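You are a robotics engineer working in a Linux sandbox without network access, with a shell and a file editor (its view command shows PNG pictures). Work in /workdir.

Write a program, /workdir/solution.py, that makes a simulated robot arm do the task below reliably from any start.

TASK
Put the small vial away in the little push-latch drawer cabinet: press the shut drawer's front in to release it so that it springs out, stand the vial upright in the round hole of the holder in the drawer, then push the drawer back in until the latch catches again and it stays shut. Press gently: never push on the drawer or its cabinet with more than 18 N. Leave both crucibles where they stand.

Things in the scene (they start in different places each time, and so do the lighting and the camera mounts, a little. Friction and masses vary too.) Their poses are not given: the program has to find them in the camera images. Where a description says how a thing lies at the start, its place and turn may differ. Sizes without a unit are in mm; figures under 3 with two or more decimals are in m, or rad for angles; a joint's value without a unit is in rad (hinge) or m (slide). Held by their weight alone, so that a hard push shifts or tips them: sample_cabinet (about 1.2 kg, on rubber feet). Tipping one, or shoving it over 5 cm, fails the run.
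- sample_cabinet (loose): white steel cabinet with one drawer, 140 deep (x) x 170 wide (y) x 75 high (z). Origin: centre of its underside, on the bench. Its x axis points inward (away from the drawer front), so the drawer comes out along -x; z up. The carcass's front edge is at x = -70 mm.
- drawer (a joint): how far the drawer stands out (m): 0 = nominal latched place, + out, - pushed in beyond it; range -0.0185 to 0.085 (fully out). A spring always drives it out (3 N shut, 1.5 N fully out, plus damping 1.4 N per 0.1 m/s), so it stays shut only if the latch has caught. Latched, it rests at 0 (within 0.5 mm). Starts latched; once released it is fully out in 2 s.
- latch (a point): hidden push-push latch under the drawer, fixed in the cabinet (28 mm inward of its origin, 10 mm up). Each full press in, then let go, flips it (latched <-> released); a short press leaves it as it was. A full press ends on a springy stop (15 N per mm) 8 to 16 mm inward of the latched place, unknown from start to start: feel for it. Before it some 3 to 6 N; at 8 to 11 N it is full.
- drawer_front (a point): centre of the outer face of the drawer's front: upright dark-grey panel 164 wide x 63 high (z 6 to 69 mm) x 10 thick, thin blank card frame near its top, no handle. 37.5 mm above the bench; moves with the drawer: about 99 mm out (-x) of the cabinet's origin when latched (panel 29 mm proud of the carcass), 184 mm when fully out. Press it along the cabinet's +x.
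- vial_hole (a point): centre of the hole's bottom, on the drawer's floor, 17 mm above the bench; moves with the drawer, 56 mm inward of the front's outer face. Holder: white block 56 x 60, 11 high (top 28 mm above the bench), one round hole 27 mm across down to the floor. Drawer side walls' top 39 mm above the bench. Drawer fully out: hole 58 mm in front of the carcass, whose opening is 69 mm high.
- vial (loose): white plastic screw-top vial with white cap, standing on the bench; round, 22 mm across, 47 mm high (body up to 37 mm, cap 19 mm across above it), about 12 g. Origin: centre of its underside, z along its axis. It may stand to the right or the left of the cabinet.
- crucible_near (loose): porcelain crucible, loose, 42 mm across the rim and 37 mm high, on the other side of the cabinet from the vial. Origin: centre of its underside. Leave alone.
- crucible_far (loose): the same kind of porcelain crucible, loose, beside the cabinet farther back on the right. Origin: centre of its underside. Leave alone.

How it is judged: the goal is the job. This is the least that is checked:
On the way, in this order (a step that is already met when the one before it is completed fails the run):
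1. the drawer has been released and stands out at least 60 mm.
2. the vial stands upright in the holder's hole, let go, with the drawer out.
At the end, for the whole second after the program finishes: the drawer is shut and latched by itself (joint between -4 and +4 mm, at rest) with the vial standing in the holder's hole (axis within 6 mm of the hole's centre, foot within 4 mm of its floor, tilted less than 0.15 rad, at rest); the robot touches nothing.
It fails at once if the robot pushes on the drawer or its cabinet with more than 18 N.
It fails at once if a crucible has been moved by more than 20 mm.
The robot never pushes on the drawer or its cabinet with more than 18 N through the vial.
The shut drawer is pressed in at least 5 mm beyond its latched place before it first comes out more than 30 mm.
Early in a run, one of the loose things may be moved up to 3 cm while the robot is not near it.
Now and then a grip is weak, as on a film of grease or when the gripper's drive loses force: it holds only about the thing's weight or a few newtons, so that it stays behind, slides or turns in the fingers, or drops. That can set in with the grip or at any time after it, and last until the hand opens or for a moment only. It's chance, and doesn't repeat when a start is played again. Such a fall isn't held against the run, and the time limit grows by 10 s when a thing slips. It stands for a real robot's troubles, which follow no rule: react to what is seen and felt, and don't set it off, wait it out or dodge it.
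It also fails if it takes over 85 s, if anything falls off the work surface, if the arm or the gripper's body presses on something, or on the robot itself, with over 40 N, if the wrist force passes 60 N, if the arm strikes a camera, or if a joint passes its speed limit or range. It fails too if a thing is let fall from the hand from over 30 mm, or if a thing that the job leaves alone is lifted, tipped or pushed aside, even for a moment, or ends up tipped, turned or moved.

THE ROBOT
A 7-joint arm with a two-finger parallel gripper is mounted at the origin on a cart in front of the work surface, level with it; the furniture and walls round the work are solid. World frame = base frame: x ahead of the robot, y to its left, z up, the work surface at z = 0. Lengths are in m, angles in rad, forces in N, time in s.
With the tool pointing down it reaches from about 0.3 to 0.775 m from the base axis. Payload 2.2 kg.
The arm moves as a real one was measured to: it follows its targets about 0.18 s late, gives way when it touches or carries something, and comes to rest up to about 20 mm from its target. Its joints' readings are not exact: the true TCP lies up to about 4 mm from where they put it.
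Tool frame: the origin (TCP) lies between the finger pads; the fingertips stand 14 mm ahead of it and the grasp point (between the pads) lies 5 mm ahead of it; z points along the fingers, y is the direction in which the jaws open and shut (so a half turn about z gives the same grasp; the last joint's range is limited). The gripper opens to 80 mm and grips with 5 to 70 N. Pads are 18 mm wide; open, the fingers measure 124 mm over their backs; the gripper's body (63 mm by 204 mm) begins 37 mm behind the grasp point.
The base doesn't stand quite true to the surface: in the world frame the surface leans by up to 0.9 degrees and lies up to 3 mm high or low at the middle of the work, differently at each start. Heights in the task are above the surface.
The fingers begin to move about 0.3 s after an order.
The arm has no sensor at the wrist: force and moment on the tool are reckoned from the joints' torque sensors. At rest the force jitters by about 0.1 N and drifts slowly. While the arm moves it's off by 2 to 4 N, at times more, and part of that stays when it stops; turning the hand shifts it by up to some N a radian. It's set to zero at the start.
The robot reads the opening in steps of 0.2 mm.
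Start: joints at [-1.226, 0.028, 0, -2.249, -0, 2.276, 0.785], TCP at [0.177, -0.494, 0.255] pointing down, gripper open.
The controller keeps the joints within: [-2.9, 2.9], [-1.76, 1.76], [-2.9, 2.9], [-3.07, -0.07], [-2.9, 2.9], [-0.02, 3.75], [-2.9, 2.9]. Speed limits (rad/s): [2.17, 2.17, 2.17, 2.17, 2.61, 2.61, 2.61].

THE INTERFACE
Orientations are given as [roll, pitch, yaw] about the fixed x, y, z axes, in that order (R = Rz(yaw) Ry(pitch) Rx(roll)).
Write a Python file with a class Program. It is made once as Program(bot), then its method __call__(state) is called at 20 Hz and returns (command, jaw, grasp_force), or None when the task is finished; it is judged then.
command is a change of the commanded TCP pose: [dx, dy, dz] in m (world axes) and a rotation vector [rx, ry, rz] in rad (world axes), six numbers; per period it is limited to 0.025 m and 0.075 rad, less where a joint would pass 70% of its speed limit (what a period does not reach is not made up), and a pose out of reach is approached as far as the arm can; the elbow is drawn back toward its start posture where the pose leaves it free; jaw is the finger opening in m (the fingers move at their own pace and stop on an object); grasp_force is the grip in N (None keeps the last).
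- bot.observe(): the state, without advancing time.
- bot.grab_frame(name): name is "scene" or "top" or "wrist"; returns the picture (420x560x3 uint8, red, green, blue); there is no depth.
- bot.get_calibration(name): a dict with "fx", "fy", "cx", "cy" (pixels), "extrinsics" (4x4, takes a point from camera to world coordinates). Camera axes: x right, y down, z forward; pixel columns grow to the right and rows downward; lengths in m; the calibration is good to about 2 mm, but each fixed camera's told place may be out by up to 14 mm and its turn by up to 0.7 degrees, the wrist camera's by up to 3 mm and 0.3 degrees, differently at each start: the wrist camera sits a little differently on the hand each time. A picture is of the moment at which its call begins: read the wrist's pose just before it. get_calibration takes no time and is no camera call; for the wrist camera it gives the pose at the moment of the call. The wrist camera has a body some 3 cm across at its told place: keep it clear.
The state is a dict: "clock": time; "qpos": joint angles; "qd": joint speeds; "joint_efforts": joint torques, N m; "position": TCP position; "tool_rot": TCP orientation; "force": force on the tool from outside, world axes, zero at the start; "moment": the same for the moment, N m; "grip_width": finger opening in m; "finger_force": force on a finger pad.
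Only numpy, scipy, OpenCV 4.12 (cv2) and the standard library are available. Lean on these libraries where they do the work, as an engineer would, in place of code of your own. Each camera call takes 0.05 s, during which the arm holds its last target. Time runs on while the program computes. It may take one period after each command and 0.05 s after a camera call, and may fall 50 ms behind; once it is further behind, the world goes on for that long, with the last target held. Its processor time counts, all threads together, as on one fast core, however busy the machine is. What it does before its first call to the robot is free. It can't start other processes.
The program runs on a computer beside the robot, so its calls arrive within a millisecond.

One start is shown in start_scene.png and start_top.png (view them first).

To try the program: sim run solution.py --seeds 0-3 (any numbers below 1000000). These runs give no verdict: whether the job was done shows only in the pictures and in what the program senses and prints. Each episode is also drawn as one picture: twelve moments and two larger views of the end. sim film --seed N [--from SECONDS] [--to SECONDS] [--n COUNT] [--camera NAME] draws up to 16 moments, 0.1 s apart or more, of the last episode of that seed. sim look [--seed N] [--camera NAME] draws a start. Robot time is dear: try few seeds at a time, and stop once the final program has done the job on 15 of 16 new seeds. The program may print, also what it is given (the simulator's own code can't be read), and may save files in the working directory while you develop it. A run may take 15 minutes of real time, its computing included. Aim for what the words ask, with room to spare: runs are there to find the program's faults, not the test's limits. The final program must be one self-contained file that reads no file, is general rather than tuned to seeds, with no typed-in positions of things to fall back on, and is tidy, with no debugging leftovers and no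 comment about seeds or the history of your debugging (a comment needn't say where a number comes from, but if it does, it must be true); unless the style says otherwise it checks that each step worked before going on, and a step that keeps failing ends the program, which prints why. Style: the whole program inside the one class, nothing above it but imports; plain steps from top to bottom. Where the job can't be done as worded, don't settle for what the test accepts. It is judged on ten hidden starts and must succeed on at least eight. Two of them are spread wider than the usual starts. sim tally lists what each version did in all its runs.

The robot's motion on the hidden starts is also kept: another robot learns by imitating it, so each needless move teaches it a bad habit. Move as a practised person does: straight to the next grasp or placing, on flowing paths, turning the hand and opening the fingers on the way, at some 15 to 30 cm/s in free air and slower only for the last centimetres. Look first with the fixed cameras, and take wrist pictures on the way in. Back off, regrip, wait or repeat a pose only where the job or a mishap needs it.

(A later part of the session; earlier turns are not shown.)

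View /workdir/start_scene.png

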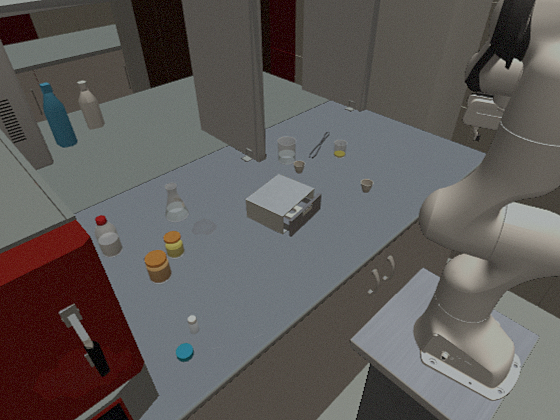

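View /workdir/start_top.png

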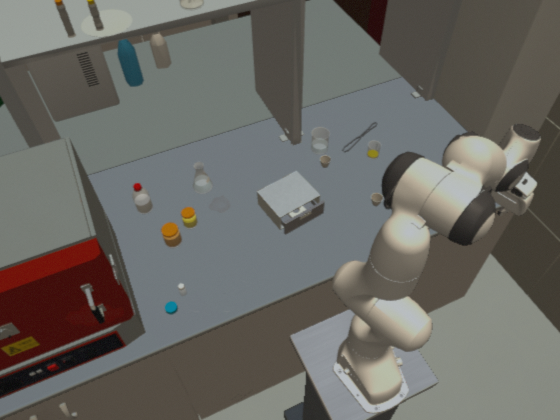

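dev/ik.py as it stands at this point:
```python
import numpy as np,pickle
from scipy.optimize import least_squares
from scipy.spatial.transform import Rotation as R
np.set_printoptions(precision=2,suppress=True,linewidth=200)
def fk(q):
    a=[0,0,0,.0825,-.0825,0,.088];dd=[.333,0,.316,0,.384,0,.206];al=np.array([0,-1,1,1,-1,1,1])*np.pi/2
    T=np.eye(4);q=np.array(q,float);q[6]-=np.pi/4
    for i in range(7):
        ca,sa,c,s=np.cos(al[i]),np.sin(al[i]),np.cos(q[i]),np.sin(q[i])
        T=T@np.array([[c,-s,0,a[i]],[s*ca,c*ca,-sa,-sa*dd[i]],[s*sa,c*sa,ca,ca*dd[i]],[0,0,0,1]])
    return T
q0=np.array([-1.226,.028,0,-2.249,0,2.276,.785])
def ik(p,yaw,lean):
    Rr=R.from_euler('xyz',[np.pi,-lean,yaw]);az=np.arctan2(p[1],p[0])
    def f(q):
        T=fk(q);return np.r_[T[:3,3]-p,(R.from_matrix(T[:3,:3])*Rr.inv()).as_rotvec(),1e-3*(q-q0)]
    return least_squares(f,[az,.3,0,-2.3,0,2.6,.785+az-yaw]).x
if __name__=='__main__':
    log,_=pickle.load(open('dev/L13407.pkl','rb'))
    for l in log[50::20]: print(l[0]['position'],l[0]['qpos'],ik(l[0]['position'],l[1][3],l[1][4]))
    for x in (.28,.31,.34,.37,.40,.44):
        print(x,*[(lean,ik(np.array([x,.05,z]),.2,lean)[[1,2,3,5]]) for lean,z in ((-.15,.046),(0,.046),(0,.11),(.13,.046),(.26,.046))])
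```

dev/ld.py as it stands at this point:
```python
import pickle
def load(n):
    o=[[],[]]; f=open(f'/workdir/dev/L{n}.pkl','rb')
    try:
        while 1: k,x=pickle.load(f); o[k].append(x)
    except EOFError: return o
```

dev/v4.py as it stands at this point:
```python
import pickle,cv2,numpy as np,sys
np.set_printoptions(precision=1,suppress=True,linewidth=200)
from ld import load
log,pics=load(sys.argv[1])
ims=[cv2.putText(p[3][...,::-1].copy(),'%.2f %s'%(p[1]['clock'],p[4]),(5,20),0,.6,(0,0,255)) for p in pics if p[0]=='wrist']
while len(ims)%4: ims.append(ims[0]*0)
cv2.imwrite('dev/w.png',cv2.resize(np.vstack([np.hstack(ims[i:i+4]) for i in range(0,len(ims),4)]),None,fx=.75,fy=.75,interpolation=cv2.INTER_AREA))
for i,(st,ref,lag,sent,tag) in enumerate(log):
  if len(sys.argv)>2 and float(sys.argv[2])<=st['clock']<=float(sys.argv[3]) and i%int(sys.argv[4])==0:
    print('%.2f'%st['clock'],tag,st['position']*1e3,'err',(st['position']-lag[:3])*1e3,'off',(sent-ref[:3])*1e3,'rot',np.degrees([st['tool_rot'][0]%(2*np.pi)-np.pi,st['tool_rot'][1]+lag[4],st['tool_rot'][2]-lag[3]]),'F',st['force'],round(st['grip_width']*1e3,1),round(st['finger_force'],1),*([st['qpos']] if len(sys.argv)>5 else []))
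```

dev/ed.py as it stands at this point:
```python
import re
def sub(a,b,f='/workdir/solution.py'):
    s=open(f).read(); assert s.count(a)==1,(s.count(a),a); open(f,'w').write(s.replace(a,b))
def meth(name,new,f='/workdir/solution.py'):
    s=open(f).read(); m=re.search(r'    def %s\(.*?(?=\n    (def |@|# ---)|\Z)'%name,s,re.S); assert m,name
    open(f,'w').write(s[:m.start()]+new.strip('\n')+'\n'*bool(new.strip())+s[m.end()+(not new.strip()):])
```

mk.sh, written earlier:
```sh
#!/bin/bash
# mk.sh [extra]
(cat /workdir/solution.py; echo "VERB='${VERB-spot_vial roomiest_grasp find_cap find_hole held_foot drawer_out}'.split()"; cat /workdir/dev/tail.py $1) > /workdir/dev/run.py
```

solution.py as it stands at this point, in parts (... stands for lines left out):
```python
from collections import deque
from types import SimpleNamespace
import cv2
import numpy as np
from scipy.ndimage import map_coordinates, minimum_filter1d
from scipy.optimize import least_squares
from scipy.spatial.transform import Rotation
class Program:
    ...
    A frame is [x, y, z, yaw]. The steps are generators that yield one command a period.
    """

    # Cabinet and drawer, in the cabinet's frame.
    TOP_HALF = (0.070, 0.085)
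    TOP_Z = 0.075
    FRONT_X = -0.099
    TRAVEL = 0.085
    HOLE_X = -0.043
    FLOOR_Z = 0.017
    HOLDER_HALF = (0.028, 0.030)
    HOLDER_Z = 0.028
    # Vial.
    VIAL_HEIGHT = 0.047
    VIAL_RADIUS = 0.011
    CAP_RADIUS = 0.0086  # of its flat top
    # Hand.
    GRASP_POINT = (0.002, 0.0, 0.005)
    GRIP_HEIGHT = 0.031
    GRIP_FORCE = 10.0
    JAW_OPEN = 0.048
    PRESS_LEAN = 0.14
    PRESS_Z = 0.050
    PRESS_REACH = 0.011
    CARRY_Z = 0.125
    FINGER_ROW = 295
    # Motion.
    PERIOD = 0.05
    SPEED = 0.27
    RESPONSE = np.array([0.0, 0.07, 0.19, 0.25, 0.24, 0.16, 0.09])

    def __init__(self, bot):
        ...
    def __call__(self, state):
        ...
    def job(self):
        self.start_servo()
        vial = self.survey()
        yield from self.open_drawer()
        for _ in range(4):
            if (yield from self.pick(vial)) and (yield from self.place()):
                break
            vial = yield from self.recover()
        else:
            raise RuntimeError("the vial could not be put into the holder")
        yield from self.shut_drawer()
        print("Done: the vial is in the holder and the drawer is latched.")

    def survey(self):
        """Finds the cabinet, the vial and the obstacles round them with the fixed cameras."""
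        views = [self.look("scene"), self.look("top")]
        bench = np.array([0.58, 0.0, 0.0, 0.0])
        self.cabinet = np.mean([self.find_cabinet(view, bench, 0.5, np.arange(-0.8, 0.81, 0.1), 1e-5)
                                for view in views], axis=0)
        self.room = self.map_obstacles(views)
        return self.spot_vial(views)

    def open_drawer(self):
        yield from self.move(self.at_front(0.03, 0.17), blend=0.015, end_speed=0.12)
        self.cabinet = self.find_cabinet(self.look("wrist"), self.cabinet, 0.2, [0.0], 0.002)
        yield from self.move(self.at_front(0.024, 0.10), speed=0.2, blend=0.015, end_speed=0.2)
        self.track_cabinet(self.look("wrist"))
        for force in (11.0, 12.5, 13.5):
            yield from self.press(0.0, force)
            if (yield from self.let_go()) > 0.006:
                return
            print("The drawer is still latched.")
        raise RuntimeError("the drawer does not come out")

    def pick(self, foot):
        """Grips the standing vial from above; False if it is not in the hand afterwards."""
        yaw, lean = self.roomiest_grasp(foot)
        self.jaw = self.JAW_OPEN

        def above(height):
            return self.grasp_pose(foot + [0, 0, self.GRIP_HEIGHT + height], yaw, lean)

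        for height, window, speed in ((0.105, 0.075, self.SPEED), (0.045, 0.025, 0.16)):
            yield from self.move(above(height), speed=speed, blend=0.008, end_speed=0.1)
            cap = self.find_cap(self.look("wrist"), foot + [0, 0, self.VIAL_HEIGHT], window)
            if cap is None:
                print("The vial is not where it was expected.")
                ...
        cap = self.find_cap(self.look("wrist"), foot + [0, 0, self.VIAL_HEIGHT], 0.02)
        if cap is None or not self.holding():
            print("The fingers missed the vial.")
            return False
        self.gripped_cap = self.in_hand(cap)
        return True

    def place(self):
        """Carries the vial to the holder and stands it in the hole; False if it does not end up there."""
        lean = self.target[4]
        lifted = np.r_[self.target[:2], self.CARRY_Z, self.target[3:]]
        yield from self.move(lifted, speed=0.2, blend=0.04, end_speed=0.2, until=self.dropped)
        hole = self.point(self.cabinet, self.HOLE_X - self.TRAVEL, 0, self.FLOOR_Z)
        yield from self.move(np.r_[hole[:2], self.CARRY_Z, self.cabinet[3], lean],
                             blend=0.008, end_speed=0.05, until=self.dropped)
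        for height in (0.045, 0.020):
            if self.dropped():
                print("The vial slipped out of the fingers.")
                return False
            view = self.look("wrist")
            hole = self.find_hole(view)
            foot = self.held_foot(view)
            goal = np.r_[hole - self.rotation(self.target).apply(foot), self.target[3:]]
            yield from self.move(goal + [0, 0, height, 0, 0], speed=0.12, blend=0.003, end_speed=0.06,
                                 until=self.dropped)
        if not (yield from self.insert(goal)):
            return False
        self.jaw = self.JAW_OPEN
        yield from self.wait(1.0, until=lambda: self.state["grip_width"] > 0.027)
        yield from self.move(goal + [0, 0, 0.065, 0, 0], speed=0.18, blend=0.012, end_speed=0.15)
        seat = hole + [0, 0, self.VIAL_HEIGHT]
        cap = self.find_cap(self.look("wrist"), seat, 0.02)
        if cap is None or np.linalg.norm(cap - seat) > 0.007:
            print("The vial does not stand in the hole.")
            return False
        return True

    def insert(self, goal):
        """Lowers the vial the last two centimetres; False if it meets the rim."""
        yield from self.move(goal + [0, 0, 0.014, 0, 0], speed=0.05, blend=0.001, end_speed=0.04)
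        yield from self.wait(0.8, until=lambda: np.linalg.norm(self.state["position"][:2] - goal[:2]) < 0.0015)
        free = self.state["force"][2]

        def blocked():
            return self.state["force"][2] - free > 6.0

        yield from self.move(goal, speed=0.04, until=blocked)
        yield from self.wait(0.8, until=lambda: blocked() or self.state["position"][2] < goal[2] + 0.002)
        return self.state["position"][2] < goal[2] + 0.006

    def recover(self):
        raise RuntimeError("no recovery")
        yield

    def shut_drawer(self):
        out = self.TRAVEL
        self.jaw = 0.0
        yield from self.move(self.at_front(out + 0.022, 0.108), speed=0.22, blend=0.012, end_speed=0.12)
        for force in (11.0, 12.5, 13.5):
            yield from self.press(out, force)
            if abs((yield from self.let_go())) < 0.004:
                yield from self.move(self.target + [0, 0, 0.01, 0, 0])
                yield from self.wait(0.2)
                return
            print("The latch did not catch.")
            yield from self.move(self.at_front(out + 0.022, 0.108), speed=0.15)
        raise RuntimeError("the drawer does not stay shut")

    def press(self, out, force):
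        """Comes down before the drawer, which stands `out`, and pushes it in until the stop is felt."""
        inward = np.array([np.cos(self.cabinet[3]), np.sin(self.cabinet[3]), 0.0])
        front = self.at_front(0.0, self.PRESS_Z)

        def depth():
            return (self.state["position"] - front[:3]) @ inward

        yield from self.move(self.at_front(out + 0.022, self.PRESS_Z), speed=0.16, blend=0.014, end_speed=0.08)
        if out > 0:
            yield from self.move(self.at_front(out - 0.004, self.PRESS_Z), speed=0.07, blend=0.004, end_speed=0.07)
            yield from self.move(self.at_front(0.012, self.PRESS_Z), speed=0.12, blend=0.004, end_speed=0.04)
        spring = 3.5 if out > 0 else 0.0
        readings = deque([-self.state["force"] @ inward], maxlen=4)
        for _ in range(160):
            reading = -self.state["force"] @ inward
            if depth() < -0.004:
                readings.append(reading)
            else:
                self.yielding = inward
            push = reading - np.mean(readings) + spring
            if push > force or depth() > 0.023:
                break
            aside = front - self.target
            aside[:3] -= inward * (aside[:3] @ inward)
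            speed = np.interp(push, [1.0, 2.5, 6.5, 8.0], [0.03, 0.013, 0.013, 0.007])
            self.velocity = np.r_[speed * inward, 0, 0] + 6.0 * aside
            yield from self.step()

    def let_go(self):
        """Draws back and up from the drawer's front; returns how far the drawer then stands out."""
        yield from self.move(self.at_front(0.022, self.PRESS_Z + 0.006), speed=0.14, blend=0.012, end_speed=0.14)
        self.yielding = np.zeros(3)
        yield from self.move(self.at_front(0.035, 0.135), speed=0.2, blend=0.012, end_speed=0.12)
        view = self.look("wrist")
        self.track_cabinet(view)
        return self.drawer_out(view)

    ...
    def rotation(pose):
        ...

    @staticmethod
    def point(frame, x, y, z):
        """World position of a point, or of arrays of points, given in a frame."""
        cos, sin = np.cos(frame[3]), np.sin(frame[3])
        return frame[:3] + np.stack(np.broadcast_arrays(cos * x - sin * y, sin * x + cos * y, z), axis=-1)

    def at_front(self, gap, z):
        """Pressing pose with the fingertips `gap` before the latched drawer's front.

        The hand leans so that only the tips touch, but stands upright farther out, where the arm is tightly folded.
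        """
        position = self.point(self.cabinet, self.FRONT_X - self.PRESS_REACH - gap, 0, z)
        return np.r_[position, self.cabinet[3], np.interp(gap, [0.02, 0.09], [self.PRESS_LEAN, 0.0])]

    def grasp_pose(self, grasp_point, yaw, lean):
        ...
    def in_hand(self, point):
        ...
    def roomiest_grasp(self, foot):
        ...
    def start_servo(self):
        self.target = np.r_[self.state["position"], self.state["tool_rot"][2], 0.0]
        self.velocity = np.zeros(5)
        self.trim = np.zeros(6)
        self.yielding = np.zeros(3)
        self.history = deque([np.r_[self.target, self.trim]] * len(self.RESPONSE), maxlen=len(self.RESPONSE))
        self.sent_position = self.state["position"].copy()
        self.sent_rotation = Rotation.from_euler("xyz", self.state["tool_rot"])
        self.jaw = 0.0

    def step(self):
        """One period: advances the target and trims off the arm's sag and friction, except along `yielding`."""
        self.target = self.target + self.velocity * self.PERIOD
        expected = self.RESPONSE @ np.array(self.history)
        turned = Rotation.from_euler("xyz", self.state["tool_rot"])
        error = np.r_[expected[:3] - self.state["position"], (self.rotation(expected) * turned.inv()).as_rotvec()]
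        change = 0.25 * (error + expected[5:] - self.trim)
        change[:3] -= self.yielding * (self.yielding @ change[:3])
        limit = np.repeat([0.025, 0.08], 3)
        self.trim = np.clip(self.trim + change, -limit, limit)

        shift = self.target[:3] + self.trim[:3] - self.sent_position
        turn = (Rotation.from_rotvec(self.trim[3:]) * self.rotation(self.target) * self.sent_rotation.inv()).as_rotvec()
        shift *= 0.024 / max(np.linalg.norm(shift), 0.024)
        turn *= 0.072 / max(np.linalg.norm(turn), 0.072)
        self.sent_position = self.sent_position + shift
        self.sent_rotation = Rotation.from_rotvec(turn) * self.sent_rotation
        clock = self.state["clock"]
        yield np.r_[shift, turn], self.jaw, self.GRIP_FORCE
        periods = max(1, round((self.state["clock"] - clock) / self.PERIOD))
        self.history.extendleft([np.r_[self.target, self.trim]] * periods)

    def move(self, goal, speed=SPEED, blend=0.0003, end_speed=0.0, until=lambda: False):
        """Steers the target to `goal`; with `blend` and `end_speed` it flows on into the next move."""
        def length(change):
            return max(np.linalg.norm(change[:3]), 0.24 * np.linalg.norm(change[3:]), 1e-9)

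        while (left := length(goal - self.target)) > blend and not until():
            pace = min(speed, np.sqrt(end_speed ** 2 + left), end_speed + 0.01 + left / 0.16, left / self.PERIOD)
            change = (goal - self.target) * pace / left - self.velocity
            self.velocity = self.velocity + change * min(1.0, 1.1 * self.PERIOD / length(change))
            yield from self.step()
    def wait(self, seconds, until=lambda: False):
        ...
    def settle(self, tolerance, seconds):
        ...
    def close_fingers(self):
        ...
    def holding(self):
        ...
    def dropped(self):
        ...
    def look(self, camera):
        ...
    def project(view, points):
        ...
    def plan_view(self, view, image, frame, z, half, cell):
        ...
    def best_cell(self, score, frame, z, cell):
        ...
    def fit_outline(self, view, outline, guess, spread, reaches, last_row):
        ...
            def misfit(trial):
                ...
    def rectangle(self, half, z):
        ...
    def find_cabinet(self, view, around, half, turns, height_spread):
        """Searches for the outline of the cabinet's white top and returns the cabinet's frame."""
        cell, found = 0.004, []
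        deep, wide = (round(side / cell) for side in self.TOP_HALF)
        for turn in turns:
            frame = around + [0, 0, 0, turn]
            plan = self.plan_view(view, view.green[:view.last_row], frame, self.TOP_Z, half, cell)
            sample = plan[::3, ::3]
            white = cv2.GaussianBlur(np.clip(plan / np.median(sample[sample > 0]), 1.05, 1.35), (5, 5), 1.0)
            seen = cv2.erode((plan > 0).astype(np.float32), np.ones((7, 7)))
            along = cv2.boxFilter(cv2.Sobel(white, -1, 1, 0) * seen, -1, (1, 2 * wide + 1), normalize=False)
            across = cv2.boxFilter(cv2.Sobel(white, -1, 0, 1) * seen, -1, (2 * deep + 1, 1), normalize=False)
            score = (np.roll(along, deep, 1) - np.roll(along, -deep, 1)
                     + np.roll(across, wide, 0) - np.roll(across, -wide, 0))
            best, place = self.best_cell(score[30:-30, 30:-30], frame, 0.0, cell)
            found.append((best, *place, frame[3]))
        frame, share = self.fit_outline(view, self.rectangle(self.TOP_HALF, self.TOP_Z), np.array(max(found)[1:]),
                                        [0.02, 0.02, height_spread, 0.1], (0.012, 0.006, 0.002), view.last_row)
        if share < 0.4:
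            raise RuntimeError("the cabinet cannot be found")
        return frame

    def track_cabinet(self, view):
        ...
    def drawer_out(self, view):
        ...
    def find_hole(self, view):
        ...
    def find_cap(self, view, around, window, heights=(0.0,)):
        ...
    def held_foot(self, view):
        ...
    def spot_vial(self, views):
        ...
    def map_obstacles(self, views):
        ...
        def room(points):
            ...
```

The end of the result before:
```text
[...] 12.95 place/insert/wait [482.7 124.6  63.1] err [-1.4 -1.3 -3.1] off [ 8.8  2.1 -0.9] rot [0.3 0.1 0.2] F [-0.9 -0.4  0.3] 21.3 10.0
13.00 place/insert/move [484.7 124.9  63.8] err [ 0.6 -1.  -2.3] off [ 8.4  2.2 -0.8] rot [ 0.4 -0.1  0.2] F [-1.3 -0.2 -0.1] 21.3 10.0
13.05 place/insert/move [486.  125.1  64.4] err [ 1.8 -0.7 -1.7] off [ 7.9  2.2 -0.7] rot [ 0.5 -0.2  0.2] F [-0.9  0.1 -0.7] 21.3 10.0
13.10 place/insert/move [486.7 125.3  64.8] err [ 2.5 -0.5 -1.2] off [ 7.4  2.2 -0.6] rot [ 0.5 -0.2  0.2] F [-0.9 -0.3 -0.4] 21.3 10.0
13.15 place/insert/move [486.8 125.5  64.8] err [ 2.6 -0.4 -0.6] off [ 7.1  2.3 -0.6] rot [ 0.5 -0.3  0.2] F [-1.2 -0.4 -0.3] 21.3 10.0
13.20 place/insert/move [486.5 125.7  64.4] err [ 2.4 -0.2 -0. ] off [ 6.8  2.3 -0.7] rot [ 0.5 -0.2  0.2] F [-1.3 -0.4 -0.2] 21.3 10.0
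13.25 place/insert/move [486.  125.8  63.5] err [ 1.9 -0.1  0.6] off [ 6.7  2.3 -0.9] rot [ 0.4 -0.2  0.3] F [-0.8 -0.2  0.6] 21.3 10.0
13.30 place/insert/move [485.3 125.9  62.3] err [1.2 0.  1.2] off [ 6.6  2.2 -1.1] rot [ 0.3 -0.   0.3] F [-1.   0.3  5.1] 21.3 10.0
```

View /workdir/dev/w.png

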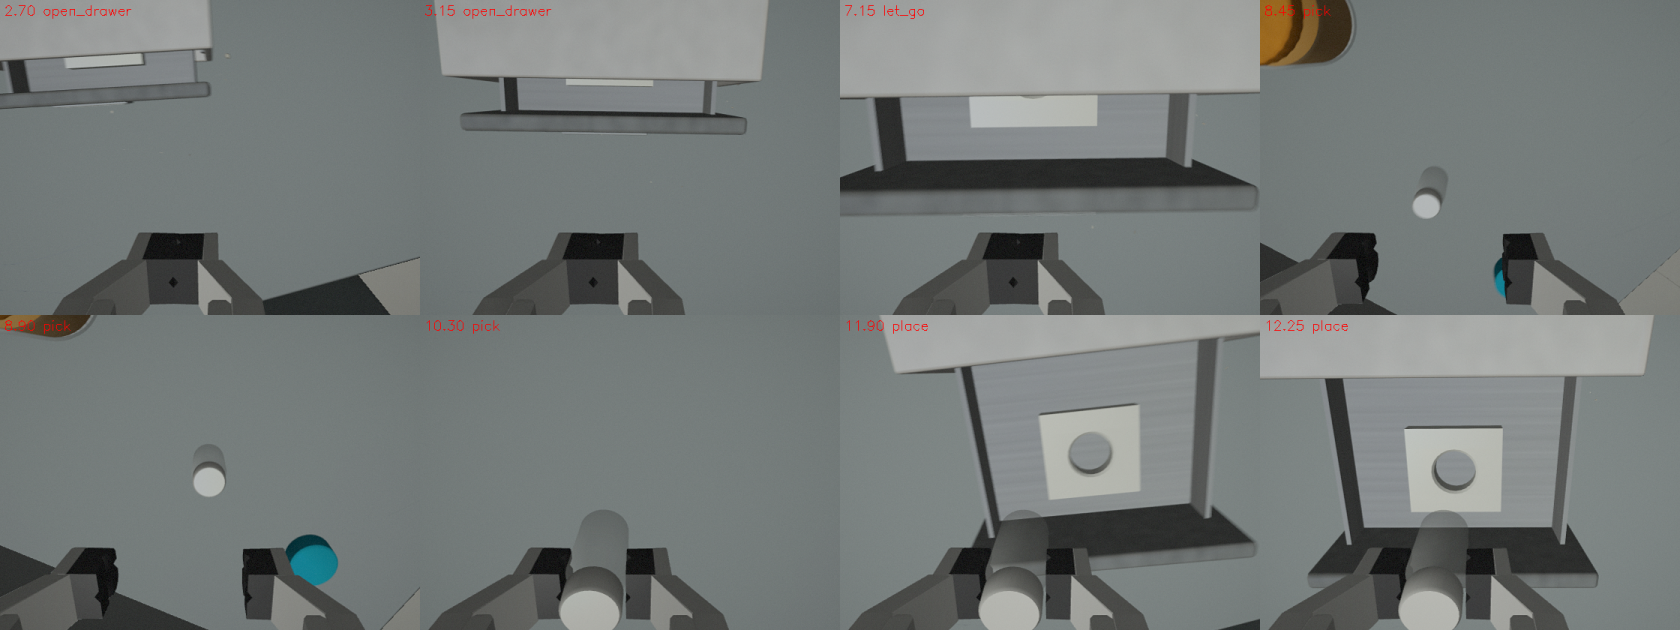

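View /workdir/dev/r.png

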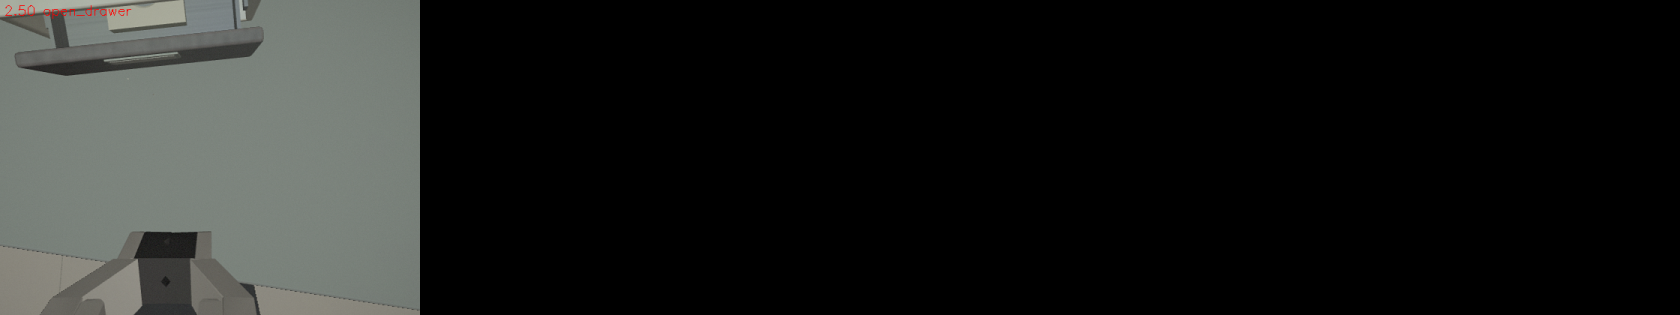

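```bash
cd /workdir/dev; cat > fr.py <<'E'
from ik import *
from ld import load
import sys
np.set_printoptions(precision=4)
def jac(q):
    T=fk(q);J=np.zeros((6,7))
    for i in range(7):
        d=q.copy();d[i]+=1e-5;U=fk(d);J[:3,i]=(U[:3,3]-T[:3,3])/1e-5;J[3:,i]=R.from_matrix(U[:3,:3]@T[:3,:3].T).as_rotvec()/1e-5
    return J
A=[];b=[];W=np.array([1,1,1,.2,.2,.2])
for n in sys.argv[1:]:
  log,_=load(n); s=np.zeros(7); pq=log[0][0]['qpos']
  for i,(st,tg,ex,sent,tag) in enumerate(log[:-1]):
    if i==0: continue
    ex=log[i-1][2]
    ex=log[i][2] if False else ex
    # expectation valid for this state is the history before this command
    ex=log[i][2]
    s=np.clip(s+(st['qpos']-pq)/.002,-1,1);pq=st['qpos']
    if st['finger_force']>0 and 'place' not in tag or 'let_go' in tag: continue
    e=np.r_[ex[:3]-st['position'],(R.from_euler('xyz',[np.pi,-ex[4],ex[3]])*R.from_euler('xyz',st['tool_rot']).inv()).as_rotvec()]+ex[5:]
    J=jac(st['qpos']); A.append(np.c_[J*s,J*st['qd'],J]*W[:,None]); b.append(e*W)
A=np.array(A);b=np.array(b)
for k in (7,14,21):
    x=np.linalg.lstsq(A[...,:k].reshape(-1,k),b.ravel(),rcond=None)[0]; print(x.reshape(-1,7),b.std(0)*1e3,(b-A[...,:k]@x).std(0)*1e3)
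E
python3 fr.py 13407 9535; python3 v4.py 13407 0 14 6 q | cut -d' ' -f1,2 --complement | sed 's/.*F//' | head -50
```

```text
[[0.0016 0.0067 0.0022 0.0086 0.0068 0.0099 0.0195]] [7.7644 4.7093 5.3619 2.5237 2.2701 3.5669] [6.5378 3.7266 5.8757 2.1105 2.041  1.4673]
[[ 0.0024 -0.0026  0.0019  0.0024  0.0073  0.0069  0.0176]
 [-0.0059  0.0871  0.0135  0.073   0.0103  0.1017  0.0059]] [7.7644 4.7093 5.3619 2.5237 2.2701 3.5669] [3.2153 1.9761 3.9457 1.855  1.6056 1.3334]
[[ 0.0011  0.001   0.0033  0.0039  0.0083  0.0043  0.0169]
 [-0.0066  0.0823  0.0059  0.0736  0.0026  0.1117  0.0056]
 [-0.0048 -0.0082  0.0076  0.002   0.0042 -0.0106 -0.0066]] [7.7644 4.7093 5.3619 2.5237 2.2701 3.5669] [2.7916 1.9319 3.6888 1.7136 1.671  1.4208]
 [0. 0. 0.] 80.6 0.0 [-1.2  0.   0.  -2.3 -0.   2.3  0.8]
 [-1.1 -2.5  1.4] 80.6 0.0 [-1.2  0.   0.  -2.3 -0.   2.3  0.8]
 [ 1.5 -0.1 -1.4] 54.9 0.0 [-1.1 -0.1  0.1 -2.4  0.   2.4  0.8]
 [-0.1 -1.6  0.8] 24.7 0.0 [-1.  -0.2  0.1 -2.6  0.   2.4  0.8]
 [-0.3 -0.5  0.8] 0.7 0.0 [-0.9 -0.3  0.2 -2.8  0.1  2.5  0.8]
 [-0.2 -1.5  0.6] 0.5 0.0 [-0.8 -0.4  0.3 -2.8  0.1  2.5  0.9]
 [-0.1 -0.6 -0.4] 0.5 0.0 [-0.6 -0.4  0.4 -2.8  0.2  2.6  1. ]
 [-1.8 -1.5  0.9] 0.5 0.0 [-0.5 -0.3  0.5 -2.8  0.2  2.6  1.1]
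 [-0.4 -0.7 -2.1] 0.5 0.0 [-0.5 -0.2  0.5 -2.7  0.1  2.7  1.2]
 [-0.5  0.7 -0.3] 0.5 0.0 [-0.4  0.   0.6 -2.6 -0.1  2.7  1.4]
 [1.  0.5 2. ] 0.5 0.0 [-0.3  0.1  0.5 -2.5 -0.3  2.7  1.6]
 [ 1.3 -1.1  2.2] 0.5 0.0 [-0.1  0.3  0.3 -2.4 -0.5  2.8  1.7]
 [-0.6  0.6  2.3] 0.5 0.0 [ 0.   0.4  0.2 -2.4 -0.6  2.9  1.8]
 [0.3 0.7 1.3] 0.5 0.0 [ 0.1  0.4  0.1 -2.4 -0.6  2.9  1.8]
 [-0.2  1.7  1. ] 0.5 1.1 [ 0.1  0.4  0.1 -2.4 -0.5  2.9  1.8]
 [-2.4  1.9  4.5] 0.5 1.8 [ 0.1  0.4  0.1 -2.4 -0.5  2.9  1.7]
 [-2.3  2.3  4.5] 0.5 1.9 [ 0.1  0.5  0.1 -2.4 -0.5  2.9  1.7]
 [-3.7  2.3  5.6] 0.5 2.3 [ 0.1  0.5  0.1 -2.3 -0.4  2.9  1.6]
 [-6.   3.   7.2] 0.5 3.2 [ 0.1  0.5  0.1 -2.3 -0.4  2.9  1.6]
 [-9.1  2.8 11. ] 0.5 4.4 [ 0.1  0.5  0.  -2.3 -0.4  2.9  1.6]
 [-10.5   3.2  12.9] 0.5 5.3 [ 0.2  0.5  0.  -2.3 -0.3  2.9  1.6]
 [-10.7   2.7  12.7] 0.5 5.3 [ 0.2  0.5  0.  -2.3 -0.3  2.9  1.6]
 [2.4 0.4 2.6] 0.5 0.7 [ 0.2  0.5 -0.  -2.4 -0.3  2.9  1.6]
 [-0.9 -0.1 -2.2] 0.5 0.0 [ 0.3  0.4 -0.  -2.4 -0.3  2.9  1.6]
 [ 0.   0.9 -0.8] 0.5 0.0 [ 0.3  0.1  0.  -2.5 -0.2  2.7  1.5]
 [ 0.3 -1.5 -0.8] 21.1 0.0 [ 0.3  0.1  0.1 -2.5 -0.1  2.6  1.7]
 [1.2 0.4 0.7] 47.0 0.0 [ 0.5  0.3  0.1 -2.2 -0.1  2.5  2.1]
 [ 0.3 -1.4 -0.5] 47.9 0.0 [ 0.6  0.4  0.1 -2.  -0.1  2.4  2.4]
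 [-0.5 -2.   0. ] 47.9 0.0 [ 0.7  0.6  0.1 -1.8 -0.   2.4  2.6]
 [ 0.7 -0.8  0.3] 47.9 0.0 [ 0.7  0.6  0.1 -1.8 -0.   2.4  2.6]
 [ 0.7 -0.9  1.3] 47.9 0.0 [ 0.7  0.7  0.  -1.8 -0.   2.5  2.6]
 [-0.3 -1.4  2.2] 47.9 0.0 [ 0.7  0.7  0.  -1.8 -0.   2.5  2.6]
 [-0.8 -1.1  1.6] 45.9 0.0 [ 0.7  0.7  0.  -1.8 -0.   2.5  2.6]
 [-0.9 -1.4  1.4] 21.3 10.0 [ 0.7  0.7  0.  -1.8 -0.   2.5  2.6]
 [-1.3 -2.4 -2. ] 21.3 10.0 [ 0.7  0.7  0.  -1.8 -0.   2.5  2.6]
 [ 1.4 -0.5 -1.5] 21.3 10.0 [ 0.7  0.6  0.  -1.8 -0.   2.5  2.6]
 [-0.1  1.7  0.5] 21.3 10.0 [ 0.6  0.5  0.  -2.  -0.   2.5  2.3]
 [ 1.  -0.7 -1. ] 21.3 10.0 [ 0.4  0.4  0.  -2.2 -0.   2.5  2. ]
 [2.1 2.  1.5] 21.3 10.0 [ 0.3  0.3  0.  -2.3 -0.   2.6  1.6]
 [ 1.4  1.9 -0.7] 21.3 10.0 [ 0.2  0.2  0.  -2.4 -0.   2.6  1.3]
 [1.6 0.2 0.7] 21.3 10.0 [ 0.2  0.3  0.  -2.4 -0.   2.7  1.3]
 [-0.9  0.1  0.1] 21.3 10.0 [ 0.2  0.4  0.  -2.4 -0.   2.8  1.3]
 [-0.9 -0.3 -0.4] 21.3 10.0 [ 0.2  0.4  0.  -2.4 -0.   2.8  1.3]
```

```bash
cd /workdir/dev; cat > fr2.py <<'E'
exec(open('fr.py').read().split('A=[]')[0])
RS=np.array([0.0, 0.07, 0.19, 0.25, 0.24, 0.16, 0.09]);W=np.array([1,1,1,.2,.2,.2])
rot=lambda p:R.from_euler('xyz',[np.pi,-p[4],p[3]])
def rows(log,ex1=False):
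    A=[];b=[];s=np.zeros(7);H=[np.zeros((6,21))]*7;pt=log[0][1];pv=np.zeros(7);TH=[pt]*7
    for i,l in enumerate(log[:-1]):
        st,tg=l[:2]
        ex=np.r_[RS@np.array(TH),np.zeros(6)] if ex1 else l[2]
        e=np.r_[ex[:3]-st['position'],(rot(ex)*R.from_euler('xyz',st['tool_rot']).inv()).as_rotvec()]+ex[5:]
        J=jac(st['qpos'])
        if ex1 or not(st['finger_force']>0 and 'place' not in l[4] or 'let_go' in l[4] and st['position'][2]<.046):
            A.append(np.c_[np.tensordot(RS,np.array(H),1),J]*W[:,None]);b.append(e*W)
        v=np.linalg.pinv(J)@np.r_[tg[:3]-pt[:3],(rot(tg)*rot(pt).inv()).as_rotvec()]/.05;pt=tg
        s=np.clip(s+v*.05/SC,-1,1)
        for _ in range(round((log[i+1][0]['clock']-st['clock'])/.05)):
            H=[np.c_[J*s,J*v,J*(v-pv)/.05]]+H[:-1];TH=[tg]+TH[:-1];pv=v;v=v*0
    return A,b
for SC in (.002,.008):
  A=[];b=[]
  for n in sys.argv[1:]:
    a,c=rows(load(n)[0]);A+=a;b+=c
  a,c=rows([(st,np.r_[q,y,0]) for st,q,y in pickle.load(open('ex1.pkl','rb'))[0]],True);A+=a;b+=c
  A=np.array(A);b=np.array(b);print(SC,b.std(0)*1e3)
  for k in (7,14,21):
    M=np.concatenate([A[...,:k],A[...,21:]],-1)
    x=np.linalg.lstsq(M.reshape(-1,k+7),b.ravel(),rcond=None)[0]; print(x.reshape(-1,7),(b-M@x).std(0)*1e3)
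E
python3 fr2.py 13407 9535
```

```text
0.002 [5.9493 4.3698 4.4086 2.1695 1.9215 2.8408]
[[ 0.0002  0.0082  0.0012  0.0095  0.0076  0.0064  0.0106]
 [-0.0082 -0.0064  0.0083  0.0021  0.0079 -0.0048 -0.0121]] [4.8833 3.7344 4.2632 1.6992 1.9365 2.1285]
[[-0.0001  0.0011  0.001   0.0042  0.0075  0.0066  0.0078]
 [-0.0014  0.0892  0.0114  0.0762  0.0044  0.1093  0.0157]
 [-0.0103 -0.0047  0.0099  0.004   0.007  -0.0091 -0.012 ]] [3.1181 2.2538 3.146  1.5176 1.6434 1.9709]
[[ 0.      0.0013  0.001   0.004   0.0073  0.0062  0.0076]
 [-0.0036  0.0889  0.0125  0.0771  0.0076  0.1131  0.0157]
 [ 0.0033 -0.      0.0019 -0.002  -0.0053 -0.0063 -0.0037]
 [-0.0097 -0.0045  0.0093  0.0042  0.007  -0.009  -0.012 ]] [2.9643 2.1857 3.1504 1.4681 1.632  1.9194]
0.008 [5.9493 4.3698 4.4086 2.1695 1.9215 2.8408]
[[-0.0001  0.0071  0.0017  0.0094  0.0085  0.0083  0.0133]
 [-0.0099 -0.0057  0.0101  0.0027  0.0067 -0.0062 -0.0096]] [4.9725 3.7107 4.2997 1.6518 1.7837 1.8304]
[[-0.0007  0.001   0.0014  0.0047  0.0086  0.009   0.0111]
 [ 0.0006  0.0896  0.0109  0.0759  0.0056  0.1039  0.0113]
 [-0.0122 -0.0046  0.0119  0.0043  0.0057 -0.0103 -0.0095]] [3.161  2.1686 3.1114 1.4845 1.5038 1.7298]
[[-0.0004  0.0013  0.0014  0.0045  0.0084  0.0083  0.0109]
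 [-0.002   0.089   0.0121  0.0767  0.0085  0.1085  0.0113]
 [ 0.0031  0.0003  0.0022 -0.0015 -0.0046 -0.0052 -0.0033]
 [-0.0115 -0.0044  0.0112  0.0045  0.0058 -0.0101 -0.0096]] [3.0408 2.106  3.1012 1.4469 1.5079 1.6864]
```

```bash
cd /workdir; cat > dev/e3.py <<'E'
from ed import *
sub('''0.16, 0.09])
''','''0.16, 0.09])  # share of a command met, period by period
    JOINT_EXTRA_LAG = np.array([0.0, 0.085, 0.01, 0.075, 0.005, 0.10, 0.01])
    JOINT_FRICTION = np.array([0.0, 0.0012, 0.0012, 0.0045, 0.008, 0.008, 0.011])
    # Each link's length, twist and offset (modified Denavit-Hartenberg), the last one ending at the TCP.
    LINKS = ((0, 0, 0.333), (0, -1, 0), (0, 1, 0.316), (0.0825, 1, 0), (-0.0825, -1, 0.384), (0, 1, 0), (0.088, 1, 0.206))
''')
sub("GRIP_FORCE = 10.0","GRIP_FORCE = 20.0")
sub('''    def at_front(self''','''    def jacobian(self, joints):
        link, axes, origins = np.eye(4), [], []
        for (length, twist, offset), angle in zip(self.LINKS, joints):
            turn = Rotation.from_euler("XZ", [twist * np.pi / 2, angle]).as_matrix()
            link = link @ np.vstack([np.c_[turn, offset * turn[:, 2] + [length, 0, 0]], [0, 0, 0, 1]])
            axes.append(link[:3, 2])
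            origins.append(link[:3, 3])
        return np.c_[np.cross(axes, link[:3, 3] - np.array(origins)), axes].T

    def at_front(self''')
sub('''        self.yielding = np.zeros(3)
        self.history''','''        self.lead = np.zeros(6)
        self.sliding = np.zeros(7)
        self.pressing = False
        self.history''')
meth('step','''
    def step(self):
        """One period: advances the target, leads the joints' lag and friction and trims off the remaining error."""
        before, self.target = self.target, self.target + self.velocity * self.PERIOD
        jacobian = self.jacobian(self.state["qpos"])
        spin = (self.rotation(self.target) * self.rotation(before).inv()).as_rotvec() / self.PERIOD
        rates = np.linalg.pinv(jacobian, rcond=0.02) @ np.r_[self.velocity[:3], spin]
        if not self.pressing:
            self.sliding = np.clip(self.sliding + rates * self.PERIOD / 0.005, -1, 1)
            expected = self.RESPONSE @ np.array(self.history)
            twisted = self.rotation(expected) * Rotation.from_euler("xyz", self.state["tool_rot"]).inv()
            error = np.r_[expected[:3] - self.state["position"], twisted.as_rotvec()]
            limit = np.repeat([0.025, 0.08], 3)
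            self.trim = np.clip(self.trim + 0.25 * (error + expected[5:] - self.trim), -limit, limit)
        offset = self.trim + jacobian @ (self.JOINT_EXTRA_LAG * rates + self.JOINT_FRICTION * self.sliding)

        shift = self.target[:3] + offset[:3] - self.sent_position
        turn = (Rotation.from_rotvec(offset[3:]) * self.rotation(self.target) * self.sent_rotation.inv()).as_rotvec()
        shift *= 0.024 / max(np.linalg.norm(shift), 0.024)
        turn *= 0.072 / max(np.linalg.norm(turn), 0.072)
        self.sent_position = self.sent_position + shift
        self.sent_rotation = Rotation.from_rotvec(turn) * self.sent_rotation
        clock = self.state["clock"]
        yield np.r_[shift, turn], self.jaw, self.GRIP_FORCE
        periods = max(1, round((self.state["clock"] - clock) / self.PERIOD))
        self.history.extendleft([np.r_[self.target, self.trim]] * periods)
''')
sub("        self.lead = np.zeros(6)\n","")
meth('press','''
    def press(self, out, force):
        """Comes down before the drawer, which stands `out`, and pushes it in until its stop resists with `force`."""
        inward = np.array([np.cos(self.cabinet[3]), np.sin(self.cabinet[3]), 0.0])
        front = self.at_front(0.0, self.PRESS_Z)
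        yield from self.move(self.at_front(out + 0.022, self.PRESS_Z), speed=0.16, blend=0.012, end_speed=0.05)
        if out > 0:
            yield from self.move(self.at_front(out - 0.004, self.PRESS_Z), speed=0.07, blend=0.004, end_speed=0.07)
            yield from self.move(self.at_front(0.012, self.PRESS_Z), speed=0.12, blend=0.004, end_speed=0.03)

        # The force reading drifts, so it is zeroed on the last stretch, where only the drawer's spring may act.
        spring = self.SPRING * inward * (out > 0)
        zeros = deque([self.state["force"] + spring], maxlen=4)
        for _ in range(160):
            depth = (self.state["position"] - front[:3]) @ inward
            self.pressing = self.pressing or depth > -0.003
            if not self.pressing:
                zeros.append(self.state["force"] + spring)
            felt = np.mean(zeros, axis=0) - self.state["force"]
            push = felt @ inward
            if push > force or np.linalg.norm(felt) > force + 2.5 or depth > 0.023:
                return
            aside = np.r_[-0.002 * felt, 0, 0] if self.pressing else 6.0 * (front - self.target)
            aside[:3] -= inward * (aside[:3] @ inward)
            speed = np.interp(push, [1.0, 2.5, 7.0, 8.5], [0.03, 0.014, 0.014, 0.008])
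            self.velocity = np.r_[speed * inward, 0, 0] + aside
            yield from self.step()
''')
sub("    TRAVEL = 0.085\n","    TRAVEL = 0.085\n    SPRING = 3.5\n")
sub("        self.yielding = np.zeros(3)\n","        self.pressing = False\n")
meth('open_drawer','''
    def open_drawer(self):
        for height in (0.18, 0.28):
            lookout = np.r_[self.at_front(0.026, height)[:4], 2 * self.PRESS_LEAN]
            yield from self.move(lookout, blend=0.008, end_speed=0.03)
            found = self.find_cabinet(self.look("wrist"), self.cabinet, 0.2, [0.0], 0.002)
            if found is not None:
                break
        else:
            raise RuntimeError("the wrist camera does not see the cabinet")
        self.cabinet = found
        yield from self.move(self.at_front(0.024, 0.10), speed=0.2, blend=0.015, end_speed=0.2)
        self.track_cabinet(self.look("wrist"))
        for force in self.PRESS_FORCES:
            yield from self.press(0.0, force)
            if (yield from self.let_go()) > 0.006:
                return
            print("The drawer is still latched.")
        raise RuntimeError("the drawer does not come out")
''')
sub("for force in (11.0, 12.5, 13.5):","for force in self.PRESS_FORCES:")
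sub("    CARRY_Z","    PRESS_FORCES = (10.5, 12.0, 13.0)\n    CARRY_Z") if False else sub("    PRESS_REACH = 0.011\n","    PRESS_REACH = 0.011\n    PRESS_FORCES = (10.5, 12.0, 13.0)\n")
sub('''        if share < 0.4:
            raise RuntimeError("the cabinet cannot be found")
        return frame
''','''        return frame if share > 0.6 else None
''')
sub('''        self.cabinet = np.mean([self.find_cabinet(view, bench, 0.5, np.arange(-0.8, 0.81, 0.1), 1e-5)
                                for view in views], axis=0)
''','''        frames = [self.find_cabinet(view, bench, 0.5, np.arange(-0.8, 0.81, 0.1), 1e-5) for view in views]
        frames = [frame for frame in frames if frame is not None]
        if not frames:
            raise RuntimeError("the cabinet cannot be found")
        self.cabinet = np.mean(frames, axis=0)
''')
meth('place','''
    def place(self):
        """Carries the vial to the holder and stands it in the hole; False if it does not end up there."""
        lifted = np.r_[self.target[:2], self.CARRY_Z, self.target[3:]]
        yield from self.move(lifted, speed=0.2, blend=0.04, end_speed=0.2, until=self.dropped)
        hole = self.point(self.cabinet, self.HOLE_X - self.TRAVEL, 0, self.FLOOR_Z)
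        yield from self.move(np.r_[hole[:2], self.CARRY_Z, self.cabinet[3], self.target[4]],
                             blend=0.01, end_speed=0.04, until=self.dropped)
        for _ in range(3):
            for height, speed in ((0.042, 0.12), (0.021, 0.07)):
                if self.dropped():
                    print("The vial slipped out of the fingers.")
                    return False
                view = self.look("wrist")
                hole = self.find_hole(view)
                goal = np.r_[hole - self.rotation(self.target).apply(self.held_foot(view)), self.target[3:]]
                yield from self.move(goal + [0, 0, height, 0, 0], speed=speed, blend=0.003, end_speed=speed / 2,
                                     until=self.dropped)
            if (yield from self.insert(goal)):
                break
            print("The vial met the hole's rim.")
            yield from self.move(goal + [0, 0, 0.042, 0, 0], speed=0.1)
        else:
            raise RuntimeError("the vial does not go into the hole")
        self.jaw = self.JAW_OPEN
        yield from self.wait(1.0, until=lambda: self.state["grip_width"] > 0.024)
        yield from self.move(goal + [0, 0, 0.065, 0, 0], speed=0.18, blend=0.012, end_speed=0.15)
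        seat = hole + [0, 0, self.VIAL_HEIGHT]
        cap = self.find_cap(self.look("wrist"), seat, 0.02)
        if cap is None or np.linalg.norm(cap - seat) > 0.007:
            print("The vial does not stand in the hole.")
            return False
        return True
''')
meth('insert','''
    def insert(self, goal):
        """Lowers the vial into the hole, slowing above the rim until it is centred; False if it meets the rim."""
        rim = self.HOLDER_Z - self.FLOOR_Z
        free = deque([self.state["force"][2]], maxlen=4)
        for period in range(80):
            offset = self.state["position"] - goal[:3]
            if offset[2] > rim + 0.004:
                free.append(self.state["force"][2])
            if offset[2] < 0.0015 or self.state["force"][2] - np.mean(free) > 4.5:
                break
            centred = np.linalg.norm(offset[:2]) < 0.0012 or offset[2] < rim or period > 40
            self.velocity = 8.0 * (goal - self.target)
            floor = 0.0 if centred else rim + 0.006
            self.velocity[2] = np.clip(6.0 * (goal[2] + floor - 0.001 - self.target[2]), -0.035, 0.0)
            yield from self.step()
        return self.state["position"][2] - goal[2] < rim / 2
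''')
E
cd dev; python3 e3.py; cd ..;dev/mk.sh; sim run dev/run.py --seeds 1-2
```

```text
seed 1: ran (35.8 s)
  peaks (forces smoothed over 0.04 s; joint_speed as a share of its limit): {'wrist_N': 13.11, 'joint_speed': 0.44}
  printed:
    log 9535
    0.00 spot_vial [0.4337 0.46   0.    ]
    6.95 drawer_out 0.016000000000000014
    6.95 roomiest_grasp [1.1452 0.24  ]
    8.60 find_cap [0.4292 0.4329 0.0487]
    9.15 find_cap [0.4277 0.4329 0.0481]
    11.05 find_cap [0.4258 0.4341 0.048 ]
    12.95 find_hole [0.4413 0.0713 0.0183]
    12.95 find_cap [0.4434 0.1118 0.1369]
    12.95 held_foot [-0.0059 -0.0024  0.0344]
    13.30 find_hole [0.4422 0.0717 0.0186]
    13.30 find_cap [0.4422 0.078  0.1298]
    13.30 held_foot [-0.0057 -0.0024  0.0348]
    15.40 find_cap [0.4438 0.0706 0.0646]
    20.90 drawer_out 0.0050000000000000044
    The latch did not catch.
    27.40 drawer_out 0.016000000000000014
    The latch did not catch.
    33.60 drawer_out 0.006000000000000005
    The latch did not catch.
    Stopped: the drawer does not stay shut
seed 2: ran (36.7 s, 0.05 s of it while the program computed)
  peaks (forces smoothed over 0.04 s; joint_speed as a share of its limit): {'wrist_N': 13.03, 'joint_speed': 0.46}
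  printed:
    log 13407
    0.00 spot_vial [0.495 0.425 0.   ]
    7.30 drawer_out 0.015000000000000013
    7.30 roomiest_grasp [-1.072  0.   ]
    8.60 find_cap [0.4923 0.4163 0.0524]
    9.05 find_cap [0.4906 0.4169 0.0504]
    11.00 find_cap [0.4896 0.4194 0.05  ]
    12.60 find_hole [0.4829 0.1255 0.019 ]
    12.60 find_cap [0.4816 0.1688 0.136 ]
    12.60 held_foot [-0.0015 -0.      0.0365]
    12.95 find_hole [0.4832 0.1264 0.0173]
    12.95 find_cap [0.4805 0.1306 0.1258]
    12.95 held_foot [-0.0011 -0.      0.0366]
    15.25 find_cap [0.4849 0.1265 0.0655]
    21.30 drawer_out 0.04300000000000001
    The latch did not catch.
    27.90 drawer_out 0.015000000000000013
    The latch did not catch.
    34.50 drawer_out 0.04500000000000001
    The latch did not catch.
    Stopped: the drawer does not stay shut
seed 1 drawn, picture: /workdir/pics/film_16_1.png
seed 2 drawn, picture: /workdir/pics/film_16_2.png
2 run
```

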